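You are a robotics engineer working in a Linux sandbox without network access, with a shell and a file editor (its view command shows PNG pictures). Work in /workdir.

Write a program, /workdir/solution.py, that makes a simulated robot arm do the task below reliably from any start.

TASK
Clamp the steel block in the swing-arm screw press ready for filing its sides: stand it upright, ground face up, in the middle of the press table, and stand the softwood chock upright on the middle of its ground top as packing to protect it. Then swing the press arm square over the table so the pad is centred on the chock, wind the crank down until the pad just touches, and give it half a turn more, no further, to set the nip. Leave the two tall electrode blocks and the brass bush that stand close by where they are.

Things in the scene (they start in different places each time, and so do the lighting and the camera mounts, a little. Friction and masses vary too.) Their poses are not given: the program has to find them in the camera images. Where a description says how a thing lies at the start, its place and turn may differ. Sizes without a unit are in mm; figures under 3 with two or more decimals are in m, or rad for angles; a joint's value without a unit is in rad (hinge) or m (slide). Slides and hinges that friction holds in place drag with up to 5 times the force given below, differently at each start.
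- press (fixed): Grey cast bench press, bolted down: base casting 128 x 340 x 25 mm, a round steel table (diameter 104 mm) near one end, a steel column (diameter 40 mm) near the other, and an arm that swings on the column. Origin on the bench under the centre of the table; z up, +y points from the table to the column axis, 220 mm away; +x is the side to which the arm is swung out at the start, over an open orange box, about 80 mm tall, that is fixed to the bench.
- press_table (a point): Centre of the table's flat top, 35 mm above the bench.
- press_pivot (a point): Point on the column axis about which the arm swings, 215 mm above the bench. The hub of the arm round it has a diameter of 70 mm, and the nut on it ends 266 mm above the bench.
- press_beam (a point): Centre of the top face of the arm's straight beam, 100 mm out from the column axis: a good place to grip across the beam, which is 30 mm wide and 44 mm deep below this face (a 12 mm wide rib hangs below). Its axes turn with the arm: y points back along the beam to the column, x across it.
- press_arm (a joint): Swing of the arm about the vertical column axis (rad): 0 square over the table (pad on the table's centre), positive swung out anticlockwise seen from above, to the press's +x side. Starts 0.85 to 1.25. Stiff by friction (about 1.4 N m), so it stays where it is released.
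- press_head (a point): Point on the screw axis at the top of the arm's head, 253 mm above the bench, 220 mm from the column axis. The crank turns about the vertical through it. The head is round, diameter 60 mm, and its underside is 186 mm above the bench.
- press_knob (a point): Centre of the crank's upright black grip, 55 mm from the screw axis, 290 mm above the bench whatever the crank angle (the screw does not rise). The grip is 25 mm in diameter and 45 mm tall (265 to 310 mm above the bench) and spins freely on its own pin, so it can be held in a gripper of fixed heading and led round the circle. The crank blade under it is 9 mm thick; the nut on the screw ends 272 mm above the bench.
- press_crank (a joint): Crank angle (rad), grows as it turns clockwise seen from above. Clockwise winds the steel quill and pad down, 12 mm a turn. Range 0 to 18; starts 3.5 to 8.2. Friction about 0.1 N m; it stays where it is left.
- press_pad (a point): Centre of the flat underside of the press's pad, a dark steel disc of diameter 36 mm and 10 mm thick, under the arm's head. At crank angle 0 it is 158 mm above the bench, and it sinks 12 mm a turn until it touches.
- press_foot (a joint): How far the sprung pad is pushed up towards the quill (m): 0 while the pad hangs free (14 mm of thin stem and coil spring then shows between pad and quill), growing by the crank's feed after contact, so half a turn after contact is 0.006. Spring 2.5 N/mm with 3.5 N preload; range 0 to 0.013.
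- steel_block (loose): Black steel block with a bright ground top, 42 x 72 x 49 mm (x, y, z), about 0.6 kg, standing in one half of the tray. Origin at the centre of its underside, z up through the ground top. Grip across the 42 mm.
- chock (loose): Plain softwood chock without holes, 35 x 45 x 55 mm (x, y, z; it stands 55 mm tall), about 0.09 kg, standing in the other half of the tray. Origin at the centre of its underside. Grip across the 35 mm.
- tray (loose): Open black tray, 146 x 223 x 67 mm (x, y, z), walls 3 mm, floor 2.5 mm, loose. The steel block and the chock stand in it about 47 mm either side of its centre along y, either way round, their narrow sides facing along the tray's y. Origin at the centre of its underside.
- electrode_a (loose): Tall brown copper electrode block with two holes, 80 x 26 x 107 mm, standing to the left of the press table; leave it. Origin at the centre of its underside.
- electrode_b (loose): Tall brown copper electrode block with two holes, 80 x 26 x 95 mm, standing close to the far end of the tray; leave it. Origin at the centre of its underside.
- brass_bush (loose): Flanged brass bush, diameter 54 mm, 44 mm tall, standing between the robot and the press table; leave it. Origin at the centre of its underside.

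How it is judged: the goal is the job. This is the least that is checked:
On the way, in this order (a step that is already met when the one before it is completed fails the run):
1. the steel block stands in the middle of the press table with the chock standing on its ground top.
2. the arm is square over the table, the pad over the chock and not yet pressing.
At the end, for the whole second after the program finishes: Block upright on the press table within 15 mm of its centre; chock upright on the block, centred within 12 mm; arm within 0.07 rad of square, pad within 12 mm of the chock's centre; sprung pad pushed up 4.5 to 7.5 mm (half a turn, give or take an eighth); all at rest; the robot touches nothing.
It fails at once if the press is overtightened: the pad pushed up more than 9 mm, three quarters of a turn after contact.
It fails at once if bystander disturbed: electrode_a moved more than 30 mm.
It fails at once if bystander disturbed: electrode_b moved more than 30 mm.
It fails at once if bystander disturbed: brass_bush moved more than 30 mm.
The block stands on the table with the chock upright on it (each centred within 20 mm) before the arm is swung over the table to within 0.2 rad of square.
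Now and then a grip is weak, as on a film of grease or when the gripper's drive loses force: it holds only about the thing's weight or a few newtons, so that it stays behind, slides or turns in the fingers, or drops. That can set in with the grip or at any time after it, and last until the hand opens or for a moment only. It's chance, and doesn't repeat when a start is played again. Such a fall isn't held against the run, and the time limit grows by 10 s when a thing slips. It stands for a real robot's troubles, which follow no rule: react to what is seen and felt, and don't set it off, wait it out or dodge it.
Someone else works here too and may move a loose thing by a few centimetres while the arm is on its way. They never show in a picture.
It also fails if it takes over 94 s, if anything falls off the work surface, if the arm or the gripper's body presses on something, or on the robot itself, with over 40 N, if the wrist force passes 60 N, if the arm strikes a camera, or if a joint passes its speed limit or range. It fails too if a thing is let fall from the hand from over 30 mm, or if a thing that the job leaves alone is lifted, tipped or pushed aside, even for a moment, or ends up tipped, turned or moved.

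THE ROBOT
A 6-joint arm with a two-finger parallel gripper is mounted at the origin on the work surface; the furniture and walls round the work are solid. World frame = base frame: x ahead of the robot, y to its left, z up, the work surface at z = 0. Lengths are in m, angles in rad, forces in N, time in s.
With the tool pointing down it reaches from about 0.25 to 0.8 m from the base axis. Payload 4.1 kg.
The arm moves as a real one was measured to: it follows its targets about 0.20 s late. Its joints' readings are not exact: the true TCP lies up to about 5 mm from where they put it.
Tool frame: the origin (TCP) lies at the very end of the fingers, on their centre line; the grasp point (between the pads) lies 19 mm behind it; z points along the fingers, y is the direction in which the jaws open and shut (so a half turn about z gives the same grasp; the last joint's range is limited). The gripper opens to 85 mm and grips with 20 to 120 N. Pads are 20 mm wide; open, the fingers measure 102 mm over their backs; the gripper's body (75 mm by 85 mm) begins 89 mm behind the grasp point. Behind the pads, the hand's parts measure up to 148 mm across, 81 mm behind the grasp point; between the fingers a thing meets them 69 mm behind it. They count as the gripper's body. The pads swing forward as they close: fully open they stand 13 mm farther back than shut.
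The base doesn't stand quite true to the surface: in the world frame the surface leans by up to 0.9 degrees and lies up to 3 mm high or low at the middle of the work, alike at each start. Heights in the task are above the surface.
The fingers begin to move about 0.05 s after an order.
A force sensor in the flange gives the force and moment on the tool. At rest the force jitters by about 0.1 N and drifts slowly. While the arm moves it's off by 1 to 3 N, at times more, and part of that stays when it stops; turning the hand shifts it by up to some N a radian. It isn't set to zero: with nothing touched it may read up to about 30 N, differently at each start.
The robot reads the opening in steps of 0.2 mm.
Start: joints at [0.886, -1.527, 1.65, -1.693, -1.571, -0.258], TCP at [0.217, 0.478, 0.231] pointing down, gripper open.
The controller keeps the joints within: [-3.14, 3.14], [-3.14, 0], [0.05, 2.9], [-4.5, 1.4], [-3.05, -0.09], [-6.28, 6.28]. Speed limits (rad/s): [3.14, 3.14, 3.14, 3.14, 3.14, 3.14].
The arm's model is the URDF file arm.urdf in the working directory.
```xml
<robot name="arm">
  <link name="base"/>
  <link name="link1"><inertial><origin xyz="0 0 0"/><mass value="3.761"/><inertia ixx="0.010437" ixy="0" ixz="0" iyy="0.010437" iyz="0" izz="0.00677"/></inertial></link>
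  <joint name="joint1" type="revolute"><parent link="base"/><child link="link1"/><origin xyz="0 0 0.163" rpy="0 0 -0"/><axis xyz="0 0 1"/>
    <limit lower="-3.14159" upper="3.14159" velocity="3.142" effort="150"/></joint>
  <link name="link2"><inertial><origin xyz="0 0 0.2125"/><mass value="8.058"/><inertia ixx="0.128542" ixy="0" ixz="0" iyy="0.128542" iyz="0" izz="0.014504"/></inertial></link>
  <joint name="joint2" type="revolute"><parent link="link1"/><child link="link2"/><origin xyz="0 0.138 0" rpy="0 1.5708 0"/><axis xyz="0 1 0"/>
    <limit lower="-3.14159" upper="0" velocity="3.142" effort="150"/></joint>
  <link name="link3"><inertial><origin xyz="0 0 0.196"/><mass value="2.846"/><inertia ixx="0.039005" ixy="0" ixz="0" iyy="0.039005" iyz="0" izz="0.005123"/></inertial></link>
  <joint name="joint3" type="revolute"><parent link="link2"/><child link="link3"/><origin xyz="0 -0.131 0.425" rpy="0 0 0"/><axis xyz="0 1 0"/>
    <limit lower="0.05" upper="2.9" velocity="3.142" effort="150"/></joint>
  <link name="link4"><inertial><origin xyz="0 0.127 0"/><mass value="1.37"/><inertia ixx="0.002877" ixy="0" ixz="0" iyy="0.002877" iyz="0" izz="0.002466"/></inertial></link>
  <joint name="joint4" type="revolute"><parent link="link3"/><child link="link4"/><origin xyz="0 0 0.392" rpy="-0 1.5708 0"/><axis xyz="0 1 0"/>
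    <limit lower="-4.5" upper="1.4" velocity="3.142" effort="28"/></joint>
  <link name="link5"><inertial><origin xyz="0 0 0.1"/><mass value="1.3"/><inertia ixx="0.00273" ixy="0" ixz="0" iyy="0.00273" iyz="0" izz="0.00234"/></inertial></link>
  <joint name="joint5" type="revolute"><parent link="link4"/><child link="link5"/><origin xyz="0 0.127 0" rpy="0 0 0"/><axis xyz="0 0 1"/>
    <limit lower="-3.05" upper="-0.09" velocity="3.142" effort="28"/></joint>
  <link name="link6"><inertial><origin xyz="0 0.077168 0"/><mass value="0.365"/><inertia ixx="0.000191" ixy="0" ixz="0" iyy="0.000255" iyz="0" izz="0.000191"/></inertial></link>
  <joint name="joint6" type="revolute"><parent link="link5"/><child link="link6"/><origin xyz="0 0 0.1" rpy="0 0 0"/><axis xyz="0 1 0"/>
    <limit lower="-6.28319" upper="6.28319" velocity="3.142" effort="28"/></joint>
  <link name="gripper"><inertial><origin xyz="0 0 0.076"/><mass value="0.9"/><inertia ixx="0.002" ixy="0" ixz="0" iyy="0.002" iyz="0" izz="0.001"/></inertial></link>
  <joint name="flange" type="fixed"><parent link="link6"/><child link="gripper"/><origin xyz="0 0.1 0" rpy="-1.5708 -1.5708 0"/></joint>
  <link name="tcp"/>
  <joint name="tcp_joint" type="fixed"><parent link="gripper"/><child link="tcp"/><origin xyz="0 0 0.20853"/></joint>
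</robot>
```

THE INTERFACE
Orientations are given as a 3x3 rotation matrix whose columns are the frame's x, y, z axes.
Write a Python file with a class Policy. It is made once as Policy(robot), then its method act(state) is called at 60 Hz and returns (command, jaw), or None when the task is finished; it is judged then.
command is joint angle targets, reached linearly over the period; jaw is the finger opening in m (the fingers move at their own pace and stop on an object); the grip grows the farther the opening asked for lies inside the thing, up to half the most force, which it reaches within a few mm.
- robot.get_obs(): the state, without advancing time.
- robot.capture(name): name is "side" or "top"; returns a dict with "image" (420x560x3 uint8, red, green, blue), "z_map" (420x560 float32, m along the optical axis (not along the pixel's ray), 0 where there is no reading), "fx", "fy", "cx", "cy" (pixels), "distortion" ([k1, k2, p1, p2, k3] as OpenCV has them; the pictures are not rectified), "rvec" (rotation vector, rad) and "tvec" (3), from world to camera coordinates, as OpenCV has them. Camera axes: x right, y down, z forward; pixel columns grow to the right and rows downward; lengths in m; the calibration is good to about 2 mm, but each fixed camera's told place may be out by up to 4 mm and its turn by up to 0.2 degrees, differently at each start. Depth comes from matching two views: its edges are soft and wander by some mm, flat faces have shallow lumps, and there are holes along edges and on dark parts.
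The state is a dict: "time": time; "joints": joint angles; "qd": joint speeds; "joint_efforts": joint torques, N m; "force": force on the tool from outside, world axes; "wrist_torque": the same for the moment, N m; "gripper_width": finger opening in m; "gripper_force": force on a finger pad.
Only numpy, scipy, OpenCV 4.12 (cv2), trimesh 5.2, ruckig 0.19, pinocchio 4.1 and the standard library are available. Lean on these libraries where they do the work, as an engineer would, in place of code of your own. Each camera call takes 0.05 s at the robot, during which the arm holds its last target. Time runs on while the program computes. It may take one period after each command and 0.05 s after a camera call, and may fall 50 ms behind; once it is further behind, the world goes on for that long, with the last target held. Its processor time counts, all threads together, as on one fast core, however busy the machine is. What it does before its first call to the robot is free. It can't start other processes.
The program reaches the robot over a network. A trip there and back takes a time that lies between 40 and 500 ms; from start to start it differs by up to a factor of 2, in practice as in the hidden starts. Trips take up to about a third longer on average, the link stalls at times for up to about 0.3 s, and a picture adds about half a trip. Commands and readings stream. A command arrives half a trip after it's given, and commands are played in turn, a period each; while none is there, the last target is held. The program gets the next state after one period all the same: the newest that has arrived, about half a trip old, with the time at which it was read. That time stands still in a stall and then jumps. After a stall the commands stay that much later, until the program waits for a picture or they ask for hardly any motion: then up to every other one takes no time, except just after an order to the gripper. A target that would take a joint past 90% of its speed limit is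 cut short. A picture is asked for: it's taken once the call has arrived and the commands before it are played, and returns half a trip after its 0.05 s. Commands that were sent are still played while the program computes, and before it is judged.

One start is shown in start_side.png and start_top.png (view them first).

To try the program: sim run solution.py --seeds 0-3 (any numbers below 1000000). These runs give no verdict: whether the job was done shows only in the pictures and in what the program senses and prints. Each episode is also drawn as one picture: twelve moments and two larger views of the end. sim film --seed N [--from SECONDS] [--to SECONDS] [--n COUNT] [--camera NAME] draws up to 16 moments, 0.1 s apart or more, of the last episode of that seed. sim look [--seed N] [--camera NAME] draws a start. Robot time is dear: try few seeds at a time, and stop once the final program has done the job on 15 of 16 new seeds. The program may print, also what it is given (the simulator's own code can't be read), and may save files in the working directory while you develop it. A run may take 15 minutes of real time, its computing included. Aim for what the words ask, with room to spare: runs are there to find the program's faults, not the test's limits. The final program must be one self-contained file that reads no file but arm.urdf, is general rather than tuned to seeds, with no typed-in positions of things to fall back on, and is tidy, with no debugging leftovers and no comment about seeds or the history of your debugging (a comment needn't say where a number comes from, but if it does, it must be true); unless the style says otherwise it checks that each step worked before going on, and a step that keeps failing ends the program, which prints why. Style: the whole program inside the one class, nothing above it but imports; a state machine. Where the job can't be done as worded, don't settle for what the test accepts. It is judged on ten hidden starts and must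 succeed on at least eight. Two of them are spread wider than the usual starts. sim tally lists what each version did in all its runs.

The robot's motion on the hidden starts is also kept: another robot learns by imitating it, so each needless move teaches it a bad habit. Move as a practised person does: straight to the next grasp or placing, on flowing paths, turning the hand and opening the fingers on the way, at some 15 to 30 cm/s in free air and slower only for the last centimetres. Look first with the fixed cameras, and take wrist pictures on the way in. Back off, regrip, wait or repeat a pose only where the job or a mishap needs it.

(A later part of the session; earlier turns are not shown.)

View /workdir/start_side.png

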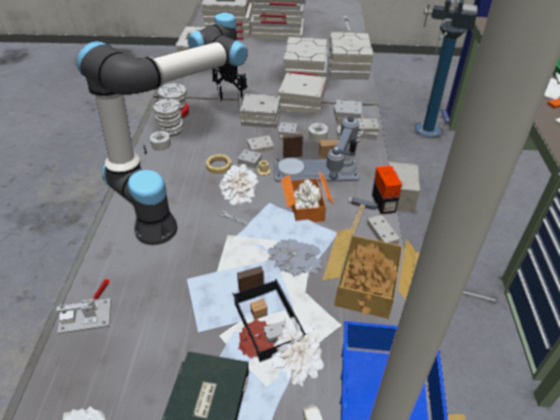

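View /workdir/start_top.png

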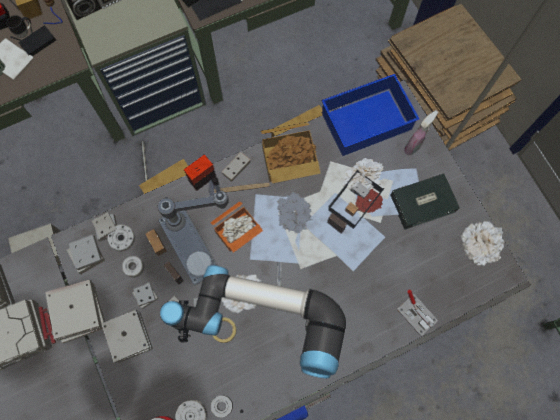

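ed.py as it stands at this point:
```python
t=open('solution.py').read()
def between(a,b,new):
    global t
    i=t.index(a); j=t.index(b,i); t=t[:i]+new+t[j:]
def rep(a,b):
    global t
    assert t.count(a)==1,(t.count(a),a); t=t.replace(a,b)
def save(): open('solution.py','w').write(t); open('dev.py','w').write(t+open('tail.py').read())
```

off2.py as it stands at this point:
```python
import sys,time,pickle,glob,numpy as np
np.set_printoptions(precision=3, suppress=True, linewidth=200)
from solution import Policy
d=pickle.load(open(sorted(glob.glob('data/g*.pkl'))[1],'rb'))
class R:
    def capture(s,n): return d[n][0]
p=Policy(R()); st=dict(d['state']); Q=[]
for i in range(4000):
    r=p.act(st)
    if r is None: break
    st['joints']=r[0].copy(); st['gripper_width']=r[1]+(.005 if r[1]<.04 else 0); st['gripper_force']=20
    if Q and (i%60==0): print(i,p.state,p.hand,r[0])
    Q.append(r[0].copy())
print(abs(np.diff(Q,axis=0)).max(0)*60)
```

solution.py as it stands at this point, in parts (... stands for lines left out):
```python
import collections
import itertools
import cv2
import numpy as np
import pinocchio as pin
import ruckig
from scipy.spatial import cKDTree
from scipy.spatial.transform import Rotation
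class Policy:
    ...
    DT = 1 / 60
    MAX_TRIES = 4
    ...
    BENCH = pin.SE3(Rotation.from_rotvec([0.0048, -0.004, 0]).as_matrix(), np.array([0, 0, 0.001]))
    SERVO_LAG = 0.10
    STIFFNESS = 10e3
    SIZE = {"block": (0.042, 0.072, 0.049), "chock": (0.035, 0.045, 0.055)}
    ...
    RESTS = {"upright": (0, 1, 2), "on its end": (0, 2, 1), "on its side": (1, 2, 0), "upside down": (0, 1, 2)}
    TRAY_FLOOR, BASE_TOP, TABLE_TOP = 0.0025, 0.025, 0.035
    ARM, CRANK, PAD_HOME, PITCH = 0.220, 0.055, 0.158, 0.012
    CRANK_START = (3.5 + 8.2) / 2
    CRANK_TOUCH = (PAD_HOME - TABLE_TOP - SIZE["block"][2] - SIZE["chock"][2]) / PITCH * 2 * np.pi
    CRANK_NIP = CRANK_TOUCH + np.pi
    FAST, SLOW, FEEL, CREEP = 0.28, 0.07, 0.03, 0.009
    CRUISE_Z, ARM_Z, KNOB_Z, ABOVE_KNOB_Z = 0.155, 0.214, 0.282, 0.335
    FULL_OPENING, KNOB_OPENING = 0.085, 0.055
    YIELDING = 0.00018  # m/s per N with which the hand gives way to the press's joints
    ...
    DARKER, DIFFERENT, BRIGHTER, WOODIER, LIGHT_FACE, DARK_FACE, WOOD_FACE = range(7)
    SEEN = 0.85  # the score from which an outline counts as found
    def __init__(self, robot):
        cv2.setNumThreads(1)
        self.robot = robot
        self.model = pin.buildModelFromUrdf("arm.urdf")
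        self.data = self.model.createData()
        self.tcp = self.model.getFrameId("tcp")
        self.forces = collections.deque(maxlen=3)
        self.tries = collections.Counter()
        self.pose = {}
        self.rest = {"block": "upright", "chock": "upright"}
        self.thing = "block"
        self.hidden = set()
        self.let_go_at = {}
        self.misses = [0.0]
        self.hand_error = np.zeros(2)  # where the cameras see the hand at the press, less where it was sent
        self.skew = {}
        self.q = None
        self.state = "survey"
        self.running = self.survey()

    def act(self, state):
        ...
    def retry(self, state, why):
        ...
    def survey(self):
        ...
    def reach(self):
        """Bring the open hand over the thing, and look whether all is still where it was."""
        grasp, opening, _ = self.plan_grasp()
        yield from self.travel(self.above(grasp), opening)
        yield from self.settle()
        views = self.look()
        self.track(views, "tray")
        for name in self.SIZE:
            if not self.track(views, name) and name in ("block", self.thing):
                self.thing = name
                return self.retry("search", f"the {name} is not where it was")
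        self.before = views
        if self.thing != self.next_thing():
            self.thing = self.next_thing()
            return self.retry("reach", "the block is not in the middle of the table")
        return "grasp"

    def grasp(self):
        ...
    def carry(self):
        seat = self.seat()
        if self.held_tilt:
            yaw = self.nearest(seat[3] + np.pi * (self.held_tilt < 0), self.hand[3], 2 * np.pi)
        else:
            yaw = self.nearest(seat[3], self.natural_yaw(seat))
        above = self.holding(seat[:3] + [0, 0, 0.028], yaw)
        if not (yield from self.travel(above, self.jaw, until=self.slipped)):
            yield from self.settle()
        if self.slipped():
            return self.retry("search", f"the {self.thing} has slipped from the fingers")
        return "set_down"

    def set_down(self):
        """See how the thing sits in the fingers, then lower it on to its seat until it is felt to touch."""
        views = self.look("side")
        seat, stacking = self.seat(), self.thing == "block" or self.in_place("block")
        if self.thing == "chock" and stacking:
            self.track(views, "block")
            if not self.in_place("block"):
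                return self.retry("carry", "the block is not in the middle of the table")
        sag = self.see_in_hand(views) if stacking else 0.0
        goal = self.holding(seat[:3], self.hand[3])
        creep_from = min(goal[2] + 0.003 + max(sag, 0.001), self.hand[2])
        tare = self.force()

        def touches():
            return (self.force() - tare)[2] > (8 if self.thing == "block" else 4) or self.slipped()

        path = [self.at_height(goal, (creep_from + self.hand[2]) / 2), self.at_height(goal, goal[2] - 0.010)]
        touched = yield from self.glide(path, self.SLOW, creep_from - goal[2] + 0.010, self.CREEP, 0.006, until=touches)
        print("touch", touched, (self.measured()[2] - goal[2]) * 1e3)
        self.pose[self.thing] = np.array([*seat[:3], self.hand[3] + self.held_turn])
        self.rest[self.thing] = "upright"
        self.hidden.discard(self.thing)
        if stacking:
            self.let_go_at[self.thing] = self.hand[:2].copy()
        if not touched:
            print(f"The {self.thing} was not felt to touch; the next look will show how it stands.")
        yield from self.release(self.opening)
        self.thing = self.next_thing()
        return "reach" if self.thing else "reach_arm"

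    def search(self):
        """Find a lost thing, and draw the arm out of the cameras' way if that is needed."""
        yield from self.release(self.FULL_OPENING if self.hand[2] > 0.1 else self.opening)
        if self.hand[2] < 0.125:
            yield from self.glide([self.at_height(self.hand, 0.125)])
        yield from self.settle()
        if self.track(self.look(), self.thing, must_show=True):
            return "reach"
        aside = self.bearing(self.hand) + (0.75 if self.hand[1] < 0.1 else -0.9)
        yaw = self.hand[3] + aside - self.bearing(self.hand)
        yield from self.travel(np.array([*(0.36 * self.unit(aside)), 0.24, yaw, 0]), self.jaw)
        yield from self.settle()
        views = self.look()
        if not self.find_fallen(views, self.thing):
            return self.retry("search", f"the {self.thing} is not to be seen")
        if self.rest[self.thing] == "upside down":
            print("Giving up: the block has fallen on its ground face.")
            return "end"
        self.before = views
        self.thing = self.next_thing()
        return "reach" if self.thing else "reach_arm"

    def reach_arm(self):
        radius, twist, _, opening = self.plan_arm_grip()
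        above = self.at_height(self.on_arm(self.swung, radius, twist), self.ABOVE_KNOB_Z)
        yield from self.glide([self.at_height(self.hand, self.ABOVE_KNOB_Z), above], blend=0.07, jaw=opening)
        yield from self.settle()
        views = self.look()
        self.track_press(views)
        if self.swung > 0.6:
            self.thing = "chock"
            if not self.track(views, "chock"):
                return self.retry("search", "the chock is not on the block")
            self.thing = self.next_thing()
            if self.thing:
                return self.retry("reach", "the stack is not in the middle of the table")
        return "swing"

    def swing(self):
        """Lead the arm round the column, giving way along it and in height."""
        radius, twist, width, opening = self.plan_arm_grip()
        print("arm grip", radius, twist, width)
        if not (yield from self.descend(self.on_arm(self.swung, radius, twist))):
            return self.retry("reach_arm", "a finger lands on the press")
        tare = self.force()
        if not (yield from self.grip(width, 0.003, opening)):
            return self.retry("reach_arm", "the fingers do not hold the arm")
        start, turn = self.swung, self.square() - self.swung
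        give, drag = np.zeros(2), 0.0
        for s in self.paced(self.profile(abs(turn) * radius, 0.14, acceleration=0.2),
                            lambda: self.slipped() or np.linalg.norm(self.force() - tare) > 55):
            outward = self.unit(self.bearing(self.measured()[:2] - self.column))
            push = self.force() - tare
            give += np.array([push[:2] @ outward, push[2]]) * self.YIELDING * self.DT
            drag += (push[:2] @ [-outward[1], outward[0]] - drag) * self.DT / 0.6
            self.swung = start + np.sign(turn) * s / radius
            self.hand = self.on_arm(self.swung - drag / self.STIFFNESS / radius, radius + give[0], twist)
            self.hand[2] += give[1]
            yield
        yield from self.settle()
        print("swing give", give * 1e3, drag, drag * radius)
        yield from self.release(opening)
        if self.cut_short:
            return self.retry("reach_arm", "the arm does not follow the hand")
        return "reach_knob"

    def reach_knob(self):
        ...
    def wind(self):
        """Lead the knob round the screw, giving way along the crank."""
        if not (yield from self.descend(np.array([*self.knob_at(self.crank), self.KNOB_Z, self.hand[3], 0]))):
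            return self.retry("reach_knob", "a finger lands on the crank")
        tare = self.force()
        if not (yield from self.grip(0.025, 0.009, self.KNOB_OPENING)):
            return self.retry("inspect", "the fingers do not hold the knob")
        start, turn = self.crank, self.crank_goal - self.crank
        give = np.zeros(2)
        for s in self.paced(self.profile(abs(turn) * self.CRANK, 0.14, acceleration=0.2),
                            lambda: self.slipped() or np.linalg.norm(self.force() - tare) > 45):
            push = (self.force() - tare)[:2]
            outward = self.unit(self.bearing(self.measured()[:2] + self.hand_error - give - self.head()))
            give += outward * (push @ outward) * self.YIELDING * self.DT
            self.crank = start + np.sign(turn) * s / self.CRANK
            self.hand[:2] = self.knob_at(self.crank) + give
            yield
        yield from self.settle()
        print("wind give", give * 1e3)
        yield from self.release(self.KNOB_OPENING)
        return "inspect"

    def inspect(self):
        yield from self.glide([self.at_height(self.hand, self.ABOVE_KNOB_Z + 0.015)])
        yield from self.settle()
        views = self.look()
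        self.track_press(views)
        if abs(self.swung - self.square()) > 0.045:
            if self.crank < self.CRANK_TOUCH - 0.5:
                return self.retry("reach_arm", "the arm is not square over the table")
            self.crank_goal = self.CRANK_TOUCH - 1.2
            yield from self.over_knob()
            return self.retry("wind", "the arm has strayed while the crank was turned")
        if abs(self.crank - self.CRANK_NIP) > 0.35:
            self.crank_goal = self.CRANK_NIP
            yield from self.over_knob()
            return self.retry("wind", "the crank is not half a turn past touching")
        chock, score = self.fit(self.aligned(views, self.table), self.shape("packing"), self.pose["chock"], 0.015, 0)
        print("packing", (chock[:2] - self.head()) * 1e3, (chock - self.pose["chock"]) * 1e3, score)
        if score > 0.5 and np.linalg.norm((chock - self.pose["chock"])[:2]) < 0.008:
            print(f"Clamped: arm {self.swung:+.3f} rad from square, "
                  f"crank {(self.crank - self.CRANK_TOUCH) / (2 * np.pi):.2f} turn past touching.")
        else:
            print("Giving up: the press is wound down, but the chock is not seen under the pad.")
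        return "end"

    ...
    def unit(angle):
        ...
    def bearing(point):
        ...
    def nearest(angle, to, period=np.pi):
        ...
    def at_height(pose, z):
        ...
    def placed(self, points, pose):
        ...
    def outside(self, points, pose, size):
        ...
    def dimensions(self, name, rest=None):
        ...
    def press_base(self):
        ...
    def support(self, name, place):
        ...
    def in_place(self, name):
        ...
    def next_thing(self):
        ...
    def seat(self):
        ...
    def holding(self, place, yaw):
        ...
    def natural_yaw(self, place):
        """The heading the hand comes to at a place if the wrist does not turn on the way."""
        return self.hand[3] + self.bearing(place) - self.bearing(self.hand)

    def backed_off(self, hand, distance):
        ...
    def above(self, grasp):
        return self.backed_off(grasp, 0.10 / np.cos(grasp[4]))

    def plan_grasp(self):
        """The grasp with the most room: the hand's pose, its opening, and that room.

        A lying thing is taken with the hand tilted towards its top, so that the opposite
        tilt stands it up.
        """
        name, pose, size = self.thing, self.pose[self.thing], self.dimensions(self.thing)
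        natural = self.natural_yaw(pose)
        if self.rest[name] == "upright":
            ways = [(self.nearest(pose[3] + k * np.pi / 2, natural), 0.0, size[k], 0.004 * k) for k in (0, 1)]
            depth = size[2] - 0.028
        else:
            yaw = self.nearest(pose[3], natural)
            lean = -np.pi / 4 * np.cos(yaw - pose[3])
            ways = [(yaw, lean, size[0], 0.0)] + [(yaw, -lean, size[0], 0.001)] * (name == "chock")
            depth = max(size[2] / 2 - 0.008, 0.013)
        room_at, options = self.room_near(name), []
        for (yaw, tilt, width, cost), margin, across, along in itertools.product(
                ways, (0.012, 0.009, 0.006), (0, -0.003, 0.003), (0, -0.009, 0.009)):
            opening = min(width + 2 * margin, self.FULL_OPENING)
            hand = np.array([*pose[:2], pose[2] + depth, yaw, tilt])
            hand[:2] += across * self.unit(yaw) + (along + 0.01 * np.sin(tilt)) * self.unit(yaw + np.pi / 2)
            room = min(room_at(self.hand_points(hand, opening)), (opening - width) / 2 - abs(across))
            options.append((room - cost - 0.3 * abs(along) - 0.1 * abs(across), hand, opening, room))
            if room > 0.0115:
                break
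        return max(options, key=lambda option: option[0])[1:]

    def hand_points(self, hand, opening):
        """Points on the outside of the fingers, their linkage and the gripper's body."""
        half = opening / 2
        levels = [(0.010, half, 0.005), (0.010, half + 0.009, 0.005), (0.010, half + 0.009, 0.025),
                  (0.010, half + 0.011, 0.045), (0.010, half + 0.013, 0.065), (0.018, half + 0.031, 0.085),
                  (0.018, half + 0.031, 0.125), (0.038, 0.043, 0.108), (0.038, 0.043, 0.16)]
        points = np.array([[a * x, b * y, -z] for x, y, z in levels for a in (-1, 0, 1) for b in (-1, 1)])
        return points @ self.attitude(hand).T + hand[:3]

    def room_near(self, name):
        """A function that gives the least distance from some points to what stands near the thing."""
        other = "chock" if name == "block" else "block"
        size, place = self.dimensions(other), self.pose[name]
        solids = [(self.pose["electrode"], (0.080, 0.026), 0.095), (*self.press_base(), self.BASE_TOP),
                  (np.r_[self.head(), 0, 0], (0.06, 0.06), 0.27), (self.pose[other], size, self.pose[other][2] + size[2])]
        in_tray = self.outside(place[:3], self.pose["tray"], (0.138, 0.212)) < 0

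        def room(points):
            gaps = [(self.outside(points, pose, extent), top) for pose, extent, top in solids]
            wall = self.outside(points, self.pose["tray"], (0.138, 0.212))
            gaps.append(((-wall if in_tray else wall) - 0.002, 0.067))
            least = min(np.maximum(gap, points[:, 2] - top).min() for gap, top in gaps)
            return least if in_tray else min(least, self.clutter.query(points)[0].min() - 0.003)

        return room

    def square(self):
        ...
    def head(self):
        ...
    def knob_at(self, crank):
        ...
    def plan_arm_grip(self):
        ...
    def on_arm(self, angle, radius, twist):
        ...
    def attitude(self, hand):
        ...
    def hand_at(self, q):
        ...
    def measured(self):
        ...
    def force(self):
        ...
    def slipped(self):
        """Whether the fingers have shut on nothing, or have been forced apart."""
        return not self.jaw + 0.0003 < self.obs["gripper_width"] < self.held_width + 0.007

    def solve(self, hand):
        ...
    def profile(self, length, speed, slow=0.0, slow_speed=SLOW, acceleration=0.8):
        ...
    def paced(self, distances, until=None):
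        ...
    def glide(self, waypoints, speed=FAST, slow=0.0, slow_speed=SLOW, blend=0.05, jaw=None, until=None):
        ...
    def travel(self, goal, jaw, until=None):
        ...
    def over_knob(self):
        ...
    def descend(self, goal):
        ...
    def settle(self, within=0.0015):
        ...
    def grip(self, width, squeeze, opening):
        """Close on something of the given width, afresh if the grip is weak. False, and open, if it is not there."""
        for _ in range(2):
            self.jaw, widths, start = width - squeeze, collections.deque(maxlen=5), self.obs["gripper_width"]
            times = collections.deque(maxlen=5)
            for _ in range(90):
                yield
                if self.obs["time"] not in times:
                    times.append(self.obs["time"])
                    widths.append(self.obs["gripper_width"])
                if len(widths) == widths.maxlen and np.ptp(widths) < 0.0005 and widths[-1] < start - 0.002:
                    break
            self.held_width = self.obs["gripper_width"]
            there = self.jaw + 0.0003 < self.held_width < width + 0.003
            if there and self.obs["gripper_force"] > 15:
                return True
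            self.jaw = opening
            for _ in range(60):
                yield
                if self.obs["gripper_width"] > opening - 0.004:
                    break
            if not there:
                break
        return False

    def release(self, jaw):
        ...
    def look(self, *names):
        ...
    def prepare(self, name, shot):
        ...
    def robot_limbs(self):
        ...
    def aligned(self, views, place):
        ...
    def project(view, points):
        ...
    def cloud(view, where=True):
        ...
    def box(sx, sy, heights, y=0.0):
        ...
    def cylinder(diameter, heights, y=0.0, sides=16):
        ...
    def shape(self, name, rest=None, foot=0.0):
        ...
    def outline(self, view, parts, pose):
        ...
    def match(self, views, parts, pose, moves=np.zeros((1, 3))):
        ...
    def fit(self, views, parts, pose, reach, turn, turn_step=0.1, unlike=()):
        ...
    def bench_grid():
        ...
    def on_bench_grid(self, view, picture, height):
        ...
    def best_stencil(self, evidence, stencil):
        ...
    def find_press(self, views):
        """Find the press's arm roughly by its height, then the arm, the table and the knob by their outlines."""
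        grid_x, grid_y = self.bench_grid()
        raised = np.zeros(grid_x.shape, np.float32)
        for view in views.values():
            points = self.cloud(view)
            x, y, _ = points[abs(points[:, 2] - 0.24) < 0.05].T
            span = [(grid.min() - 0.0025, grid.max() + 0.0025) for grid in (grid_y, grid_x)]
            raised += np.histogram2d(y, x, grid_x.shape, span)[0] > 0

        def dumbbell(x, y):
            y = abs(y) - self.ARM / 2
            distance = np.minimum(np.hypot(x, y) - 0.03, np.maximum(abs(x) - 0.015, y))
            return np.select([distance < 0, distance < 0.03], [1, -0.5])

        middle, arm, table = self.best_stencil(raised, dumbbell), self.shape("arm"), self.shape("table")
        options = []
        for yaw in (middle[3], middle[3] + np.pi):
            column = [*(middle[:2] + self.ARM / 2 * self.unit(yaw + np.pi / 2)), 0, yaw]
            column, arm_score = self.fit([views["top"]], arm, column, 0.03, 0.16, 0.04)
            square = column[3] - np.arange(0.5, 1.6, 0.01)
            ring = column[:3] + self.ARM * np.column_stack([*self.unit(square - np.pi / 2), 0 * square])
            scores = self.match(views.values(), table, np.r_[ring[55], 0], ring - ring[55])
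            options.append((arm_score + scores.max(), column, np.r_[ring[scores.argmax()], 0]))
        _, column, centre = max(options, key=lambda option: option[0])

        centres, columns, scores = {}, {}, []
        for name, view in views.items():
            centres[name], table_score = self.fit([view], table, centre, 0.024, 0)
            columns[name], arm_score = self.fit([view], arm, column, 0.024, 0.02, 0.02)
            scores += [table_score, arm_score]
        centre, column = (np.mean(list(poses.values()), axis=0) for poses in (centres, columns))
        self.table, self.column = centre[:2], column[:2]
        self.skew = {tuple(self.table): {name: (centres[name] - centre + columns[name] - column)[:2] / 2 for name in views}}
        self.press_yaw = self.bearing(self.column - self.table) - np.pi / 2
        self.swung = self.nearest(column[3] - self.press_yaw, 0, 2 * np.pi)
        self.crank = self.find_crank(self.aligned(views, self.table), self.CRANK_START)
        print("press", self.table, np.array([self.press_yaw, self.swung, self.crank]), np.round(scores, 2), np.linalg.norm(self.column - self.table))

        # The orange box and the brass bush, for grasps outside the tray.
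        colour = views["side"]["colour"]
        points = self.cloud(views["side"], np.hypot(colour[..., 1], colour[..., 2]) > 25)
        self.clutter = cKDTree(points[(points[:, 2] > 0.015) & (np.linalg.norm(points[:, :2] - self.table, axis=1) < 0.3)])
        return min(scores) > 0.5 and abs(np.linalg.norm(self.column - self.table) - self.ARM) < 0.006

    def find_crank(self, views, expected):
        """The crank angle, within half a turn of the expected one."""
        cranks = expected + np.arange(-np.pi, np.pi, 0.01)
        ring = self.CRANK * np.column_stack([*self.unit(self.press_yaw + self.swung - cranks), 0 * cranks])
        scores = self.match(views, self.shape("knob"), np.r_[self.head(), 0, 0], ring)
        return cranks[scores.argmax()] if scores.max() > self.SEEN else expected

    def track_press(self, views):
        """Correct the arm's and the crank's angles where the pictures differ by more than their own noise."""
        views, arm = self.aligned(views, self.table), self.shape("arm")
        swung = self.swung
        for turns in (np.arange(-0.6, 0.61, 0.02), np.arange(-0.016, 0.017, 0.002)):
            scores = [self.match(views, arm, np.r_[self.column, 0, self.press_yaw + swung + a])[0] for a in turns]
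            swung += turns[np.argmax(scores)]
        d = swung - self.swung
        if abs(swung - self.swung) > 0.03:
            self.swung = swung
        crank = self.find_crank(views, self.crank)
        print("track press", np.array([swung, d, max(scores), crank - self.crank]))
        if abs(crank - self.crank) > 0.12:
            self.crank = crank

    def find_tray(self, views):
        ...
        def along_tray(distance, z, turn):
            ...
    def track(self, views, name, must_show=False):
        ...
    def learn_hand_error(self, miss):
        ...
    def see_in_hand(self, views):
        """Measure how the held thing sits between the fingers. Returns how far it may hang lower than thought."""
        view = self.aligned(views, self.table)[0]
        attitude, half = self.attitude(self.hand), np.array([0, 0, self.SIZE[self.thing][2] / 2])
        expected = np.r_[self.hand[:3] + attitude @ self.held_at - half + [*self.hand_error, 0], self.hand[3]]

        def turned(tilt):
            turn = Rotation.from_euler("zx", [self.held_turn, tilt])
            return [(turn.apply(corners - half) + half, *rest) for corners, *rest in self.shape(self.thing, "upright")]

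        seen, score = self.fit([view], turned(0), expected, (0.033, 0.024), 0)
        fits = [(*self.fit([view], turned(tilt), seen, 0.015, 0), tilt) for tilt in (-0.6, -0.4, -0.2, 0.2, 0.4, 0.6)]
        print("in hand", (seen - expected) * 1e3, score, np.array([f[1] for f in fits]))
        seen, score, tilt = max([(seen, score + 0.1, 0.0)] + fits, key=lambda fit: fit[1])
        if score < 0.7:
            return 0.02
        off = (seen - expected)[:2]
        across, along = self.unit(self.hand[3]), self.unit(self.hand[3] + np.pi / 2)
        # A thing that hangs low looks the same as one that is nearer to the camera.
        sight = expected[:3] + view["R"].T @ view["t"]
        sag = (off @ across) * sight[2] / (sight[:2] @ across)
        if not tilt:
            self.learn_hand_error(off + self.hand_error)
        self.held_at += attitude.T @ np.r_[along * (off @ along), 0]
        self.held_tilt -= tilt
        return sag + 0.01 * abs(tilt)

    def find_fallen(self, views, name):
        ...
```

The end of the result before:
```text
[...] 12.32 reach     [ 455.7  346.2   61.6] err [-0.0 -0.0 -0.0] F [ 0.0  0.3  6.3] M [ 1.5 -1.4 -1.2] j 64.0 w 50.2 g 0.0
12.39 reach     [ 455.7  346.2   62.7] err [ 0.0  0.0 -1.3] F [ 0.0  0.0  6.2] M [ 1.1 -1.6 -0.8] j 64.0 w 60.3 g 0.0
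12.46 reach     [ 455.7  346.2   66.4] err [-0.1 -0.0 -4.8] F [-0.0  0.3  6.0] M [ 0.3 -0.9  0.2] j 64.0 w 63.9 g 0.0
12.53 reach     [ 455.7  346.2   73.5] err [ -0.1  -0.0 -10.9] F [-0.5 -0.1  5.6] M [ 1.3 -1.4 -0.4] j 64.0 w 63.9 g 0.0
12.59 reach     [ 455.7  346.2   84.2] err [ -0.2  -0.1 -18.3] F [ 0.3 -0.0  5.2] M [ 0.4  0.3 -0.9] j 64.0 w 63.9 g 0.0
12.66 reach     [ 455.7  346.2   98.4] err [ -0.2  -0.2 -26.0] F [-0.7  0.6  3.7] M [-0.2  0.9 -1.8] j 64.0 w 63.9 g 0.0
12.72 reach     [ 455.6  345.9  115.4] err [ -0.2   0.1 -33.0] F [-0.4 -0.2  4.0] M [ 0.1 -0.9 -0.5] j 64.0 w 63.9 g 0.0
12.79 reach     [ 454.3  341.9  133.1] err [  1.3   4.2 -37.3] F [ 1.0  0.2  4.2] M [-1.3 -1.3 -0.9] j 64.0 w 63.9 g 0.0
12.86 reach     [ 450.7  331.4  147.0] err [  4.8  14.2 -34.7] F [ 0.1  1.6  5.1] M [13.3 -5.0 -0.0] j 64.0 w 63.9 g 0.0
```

```bash
cd /workdir; cat > e2.py <<'E'
from ed import *
rep("        self.skew = {}\n        self.q = None","        self.opening = self.FULL_OPENING\n        self.q = None")
rep("""        if self.held_tilt:
            yaw = self.nearest(seat[3] + np.pi * (self.held_tilt < 0), self.hand[3], 2 * np.pi)""",
"""        if abs(self.held_tilt) > 0.7:  # lean away from the press
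            yaw = self.nearest(seat[3] + np.pi * (self.held_tilt > 0), self.natural_yaw(seat), 2 * np.pi)""")
rep("""        sag = self.see_in_hand(views) if stacking else 0.0
        goal = self.holding(seat[:3], self.hand[3])
        creep_from = min(goal[2] + 0.003 + max(sag, 0.001), self.hand[2])
""","""        sag = self.see_in_hand(views) if stacking else 0.0
        goal = self.holding(seat[:3], self.hand[3])
        creep_from = min(goal[2] + (max(sag, 0) + 0.012 if self.has_slid else max(sag, 0.002) + 0.002), self.hand[2])
""")
between("        yield from self.release(self.FULL_OPENING if","        aside =","""        yield from self.release(self.opening)
        if self.hand[2] < 0.12:
            yield from self.glide([self.at_height(self.hand, 0.125)])
        if np.linalg.norm((self.hand[:2] - self.pose[self.thing][:2])) < 0.08 and self.thing not in self.let_go_at:
            yield from self.settle()
            if self.track(self.look(), self.thing, must_show=True) and self.plan_grasp()[2] > 0.001:
                return "grasp"
""")
rep("""        return self.hand[3] + self.bearing(place) - self.bearing(self.hand)
""","""        overwound = self.q[5] - np.clip(self.q[5], -1.6, 1.6)
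        return self.hand[3] + self.bearing(place) - self.bearing(self.hand) + overwound
""")
rep("lean = -np.pi / 4","lean = np.pi / 4")
rep("max(size[2] / 2 - 0.008, 0.013)","max(size[2] / 2 - 0.010, 0.013)")
rep("(along + 0.01 * np.sin(tilt))","(along - 0.006 * np.sin(tilt))")
rep("""            options.append((room - cost""","""            if tilt and not 0.27 < np.linalg.norm(self.backed_off(hand, 0.41)[:2]) < 0.85:
                room = -1.0  # the wrist cannot get there
            options.append((room - cost""")
rep("return self.backed_off(grasp, 0.10 / np.cos(grasp[4]))","return self.backed_off(grasp, 0.10)")
rep("(0.038, 0.043, 0.16)]","(0.038, 0.043, 0.16),\n                  (0.045, 0.045, 0.22), (0.05, 0.05, 0.28), (0.05, 0.05, 0.35)]")
rep("(0.06, 0.06), 0.27)","(0.13, 0.13), 0.31)")
rep("""        # The orange box and the brass bush, for grasps outside the tray.""","""        # The orange box, the brass bush and the electrode by the press, for grasps outside the tray.""")
rep("np.hypot(colour[..., 1], colour[..., 2]) > 25)","(np.hypot(colour[..., 1], colour[..., 2]) > 25) | (colour[..., 0] < 25))")
rep("""have been forced apart.\"\"\"
""","""have been forced apart. Notes a lesser slide too.\"\"\"
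        self.has_slid |= abs(self.obs["gripper_force"] / self.held_force - 1) > 0.07
""")
rep("""            self.held_width = self.obs["gripper_width"]
""","""            self.held_width, self.held_force, self.has_slid = self.obs["gripper_width"], self.obs["gripper_force"], False
""")
rep("""if there and self.obs["gripper_force"] > 15:""","if there and self.held_force > 15:")
between("        fits = [(*self.fit([view], turned(tilt)","        if score < 0.7:","""        tilt = 0.0
        if self.has_slid:
            fits = [(*self.fit([view], turned(tilt), seen, 0.012, 0), tilt) for tilt in np.arange(-7, 8) / 10]
            seen, score, tilt = max(fits, key=lambda fit: fit[1])
        print("in hand", (seen - expected) * 1e3, score, tilt, self.has_slid)
""")
rep("        if not tilt:\n","        if not self.has_slid:\n")
rep("return sag + 0.01 * abs(tilt)","return sag")
rep("""    def track_press(self, views):""","""    def track_press(self, views, after_slip=False):""")
rep("if abs(swung - self.swung) > 0.03:","if after_slip or abs(swung - self.swung) > 0.03:")
rep("if abs(crank - self.crank) > 0.12:","if after_slip or abs(crank - self.crank) > 0.25:")
rep("""        self.track_press(views)
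        if self.swung > 0.6:""","""        self.track_press(views, self.unsure)
        if self.swung > 0.6:""")
rep("""        self.track_press(views)
        if abs(self.swung""","""        self.track_press(views, self.unsure)
        if abs(self.swung""")
save()
t=open('solution.py').read()
t=t.replace("self.track_press(views, self.unsure)","self.track_press(views)").replace("views, after_slip=False)","views)").replace("if after_slip or","if self.unsure or")
t=t.replace("            self.crank = crank\n","            self.crank = crank\n        self.unsure = False\n")
t=t.replace("        self.opening = self.FULL_OPENING\n        self.q","        self.opening = self.FULL_OPENING\n        self.unsure = False  # whether the press may not have followed the hand\n        self.q")
t=t.replace("""        yield from self.settle()
        print("swing give\"""","""        self.unsure = self.cut_short
        yield from self.settle()
        print("swing give\"""").replace("""        yield from self.settle()
        print("wind give\"""","""        self.unsure = self.cut_short
        yield from self.settle()
        print("wind give\"""")
open('solution.py','w').write(t); open('dev.py','w').write(t+open('tail.py').read())
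E
python3 e2.py; sed -i 's/s.shots.append((s.obs\[.time.\], s.state, n, c, s.hand.copy()))/s.shots.append((s.obs["time"], s.state, n, {**c, "z_map": c["z_map"].astype(np.float16)}, s.hand.copy()))/' tail.py
cat > inj.py <<'E'
B2=Policy
class Policy(B2):
    done=0
    def act(s, st):
        r=super().act(st)
        if r is None: return r
        if s.state=='carry' and s.thing==THING and s.hand[1]>WHERE and s.done==0: s.done=1; print('INJECT',st['time'])
        if s.done==1:
            if s.state!='carry' or st['gripper_force']==0: s.done=2
            else: return r[0], s.SIZE[THING][0]+.0005
        return r
E
mk(){ (cat solution.py tail.py; echo "THING='$1'; WHERE=$2"; cat inj.py) > inj_$1.py; }; mk block -0.05; mk chock 0.0; python3 off2.py | grep -v fallen | tail -5;  sim run inj_block.py --seeds 12 > r1.txt & sim run inj_chock.py --seeds 13 > r2.txt; wait; cat r1.txt r2.txt
```

```text
Trying again: the block is not to be seen.
1380 search [ 0.353  0.069  0.24  -2.371  0.   ] [-0.187 -1.957  1.971 -1.585 -1.571  0.608]
1440 search [ 0.241  0.246  0.24  -1.776  0.   ] [ 0.471 -1.985  1.986 -1.572 -1.571  0.606]
Giving up: the block is not to be seen.
[0.881 0.69  0.828 0.932 0.    0.531]
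seed 12: ran (54.13 s, 3.37 s of it while the program computed)
  peaks (forces smoothed over 0.04 s; joint_speed as a share of its limit): {'wrist_N': 25.16, 'joint_speed': 0.55}
  printed:
    LOG /workdir/logs/1799219126_2194.pkl
    0.00 survey
    press [0.461 0.368] [-1.621  0.939  4.118] [1.84 1.56 2.   1.42] 0.22014386566379698
    tray [ 0.43  -0.401  0.     2.983] [ 2.66  2.12  1.51 -0.1   0.24  1.45] [ 9.5 48.3 91.9] [ -9.6 -53.3  90.6] set()
    0.33 reach
    track tray 2.38 2.37
    track block 1.49 1.48
    track chock 1.52 1.49
    4.82 grasp
    7.19 carry
    INJECT 8.925
    Trying again: the block has slipped from the fingers.
    9.39 search
      fallen? [ 0.376 -0.052  0.     1.422] upright 0.95 True
      fallen? [ 0.386 -0.047  0.    -1.822] on its end 0.78 True
      fallen? [ 0.379 -0.053  0.     3.   ] on its side 1.86 True
      fallen? [ 0.379 -0.051  0.     1.444] upside down 1.67 True
      fallen? [ 0.469 -0.394  0.003 -0.6  ] upright 0.65 True
      fallen? [ 0.422 -0.403  0.003 -2.   ] on its end 0.65 False
      fallen? [ 0.422 -0.403  0.003 -0.711] on its side 0.8 False
      fallen? [ 0.419 -0.403  0.003  0.378] upside down 0.48 False
      fallen? [ 0.403 -0.066  0.     0.844] upright 0.62 False
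      fallen? [ 0.393 -0.048  0.    -1.733] on its end 0.63 True
      fallen? [ 0.393 -0.055  0.     2.933] on its side 0.81 True
      fallen? [ 0.393 -0.054  0.     1.289] upside down 0.74 True
    11.26 reach
    track tray 2.27 2.26
    track block 1.89 1.89
    track chock 1.49 1.49
    16.99 grasp
    19.32 carry
    in hand [0.984 5.658 0.    0.   ] 1.1296411752700806 0.0 True
    22.67 set_down
    touch True -3.0113364790837274
    25.23 reach
    track tray 2.41 2.26
    placed block [-2.132  3.411] 1.304473638534546 vs hand [-9.423  3.775]
    track chock 1.31 1.38
    29.23 grasp
    31.64 carry
    track block 1.15 1.34
    in hand [0.015 6.307 0.    0.   ] 1.5107717514038086 0.0 False
    35.79 set_down
    touch True 0.3600985085497749
    37.31 reach_arm
    track press [ 0.937 -0.002  1.494 -0.002]
    placed chock [0.256 1.819] 1.7146700620651245 vs hand [1.209 3.874]
    arm grip 0.22 0.10318530717961694 0.06
    39.54 swing
    swing give [0.958 0.98 ] 1.5381151506685014 0.3383853331470703
    44.06 reach_knob
    track press [ 0.001  0.006  1.462 -0.002]
    45.24 wind
    wind give [-0.252  0.355]
    51.50 inspect
    track press [ 0.001  0.006  1.466 -0.022]
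    packing [0.515 2.086] [0.461 1.356 0.    0.   ] 0.9134048223495483
    Clamped: arm -0.005 rad from square, crank 0.50 turn past touching.
    52.32 end
seed 12 drawn, picture: /workdir/pics/film_40_12.png
1 run
seed 13: stopped at 24.19 s: the arm or the gripper's body pressed on something with over 40 N (gripper body on press_arm c4) (24.19 s, 1.49 s of it while the program computed)
  peaks (forces smoothed over 0.04 s; joint_speed as a share of its limit): {'wrist_N': 35.08, 'joint_speed': 0.33}
  printed:
    LOG /workdir/logs/1799219126_2198.pkl
    0.00 survey
    press [0.451 0.341] [-1.59   1.072  6.098] [1.8  1.58 1.78 1.38] 0.2206732842937031
    tray [ 0.369 -0.244  0.     2.823] [ 2.67  2.45  1.5  -0.07  0.63  1.5 ] [10.  49.7 88.1] [ -9.4 -52.6  93.8] set()
    0.34 reach
    track tray 2.53 2.54
    track block 1.52 1.51
    track chock 1.41 1.4
    4.30 grasp
    6.69 carry
    in hand [0.784 4.285 0.    0.   ] 1.4057114124298096 0.0 False
    9.82 set_down
    touch True 0.3843816672749606
    11.28 reach
    track tray 2.54 2.52
    placed block [0.802 4.675] 1.2723047733306885 vs hand [1.544 6.811]
    track chock 1.37 1.37
    14.52 grasp
    17.00 carry
    INJECT 18.6667
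    Trying again: the chock has slipped from the fingers.
    19.15 search
      fallen? [0.449 0.145 0.    1.378] upright 0.77 True
      fallen? [ 0.45   0.143  0.    -1.667] on its end 0.91 True
      fallen? [ 0.451  0.145  0.    -1.689] on its side 1.21 True
      fallen? [ 0.314 -0.312  0.003  0.089] upright 0.06 False
      fallen? [ 0.313 -0.309  0.003  0.156] on its end -0.03 False
      fallen? [ 0.318 -0.311  0.003  0.4  ] on its side -0.12 False
      fallen? [0.484 0.126 0.    0.2  ] upright 1.04 False
      fallen? [0.493 0.11  0.    0.4  ] on its end 0.96 False
      fallen? [0.487 0.126 0.    0.111] on its side 0.74 False
    21.23 reach
seed 13 drawn, picture: /workdir/pics/film_41_13.png
1 run
```

View /workdir/pics/film_40_12.png

View /workdir/pics/film_41_13.png

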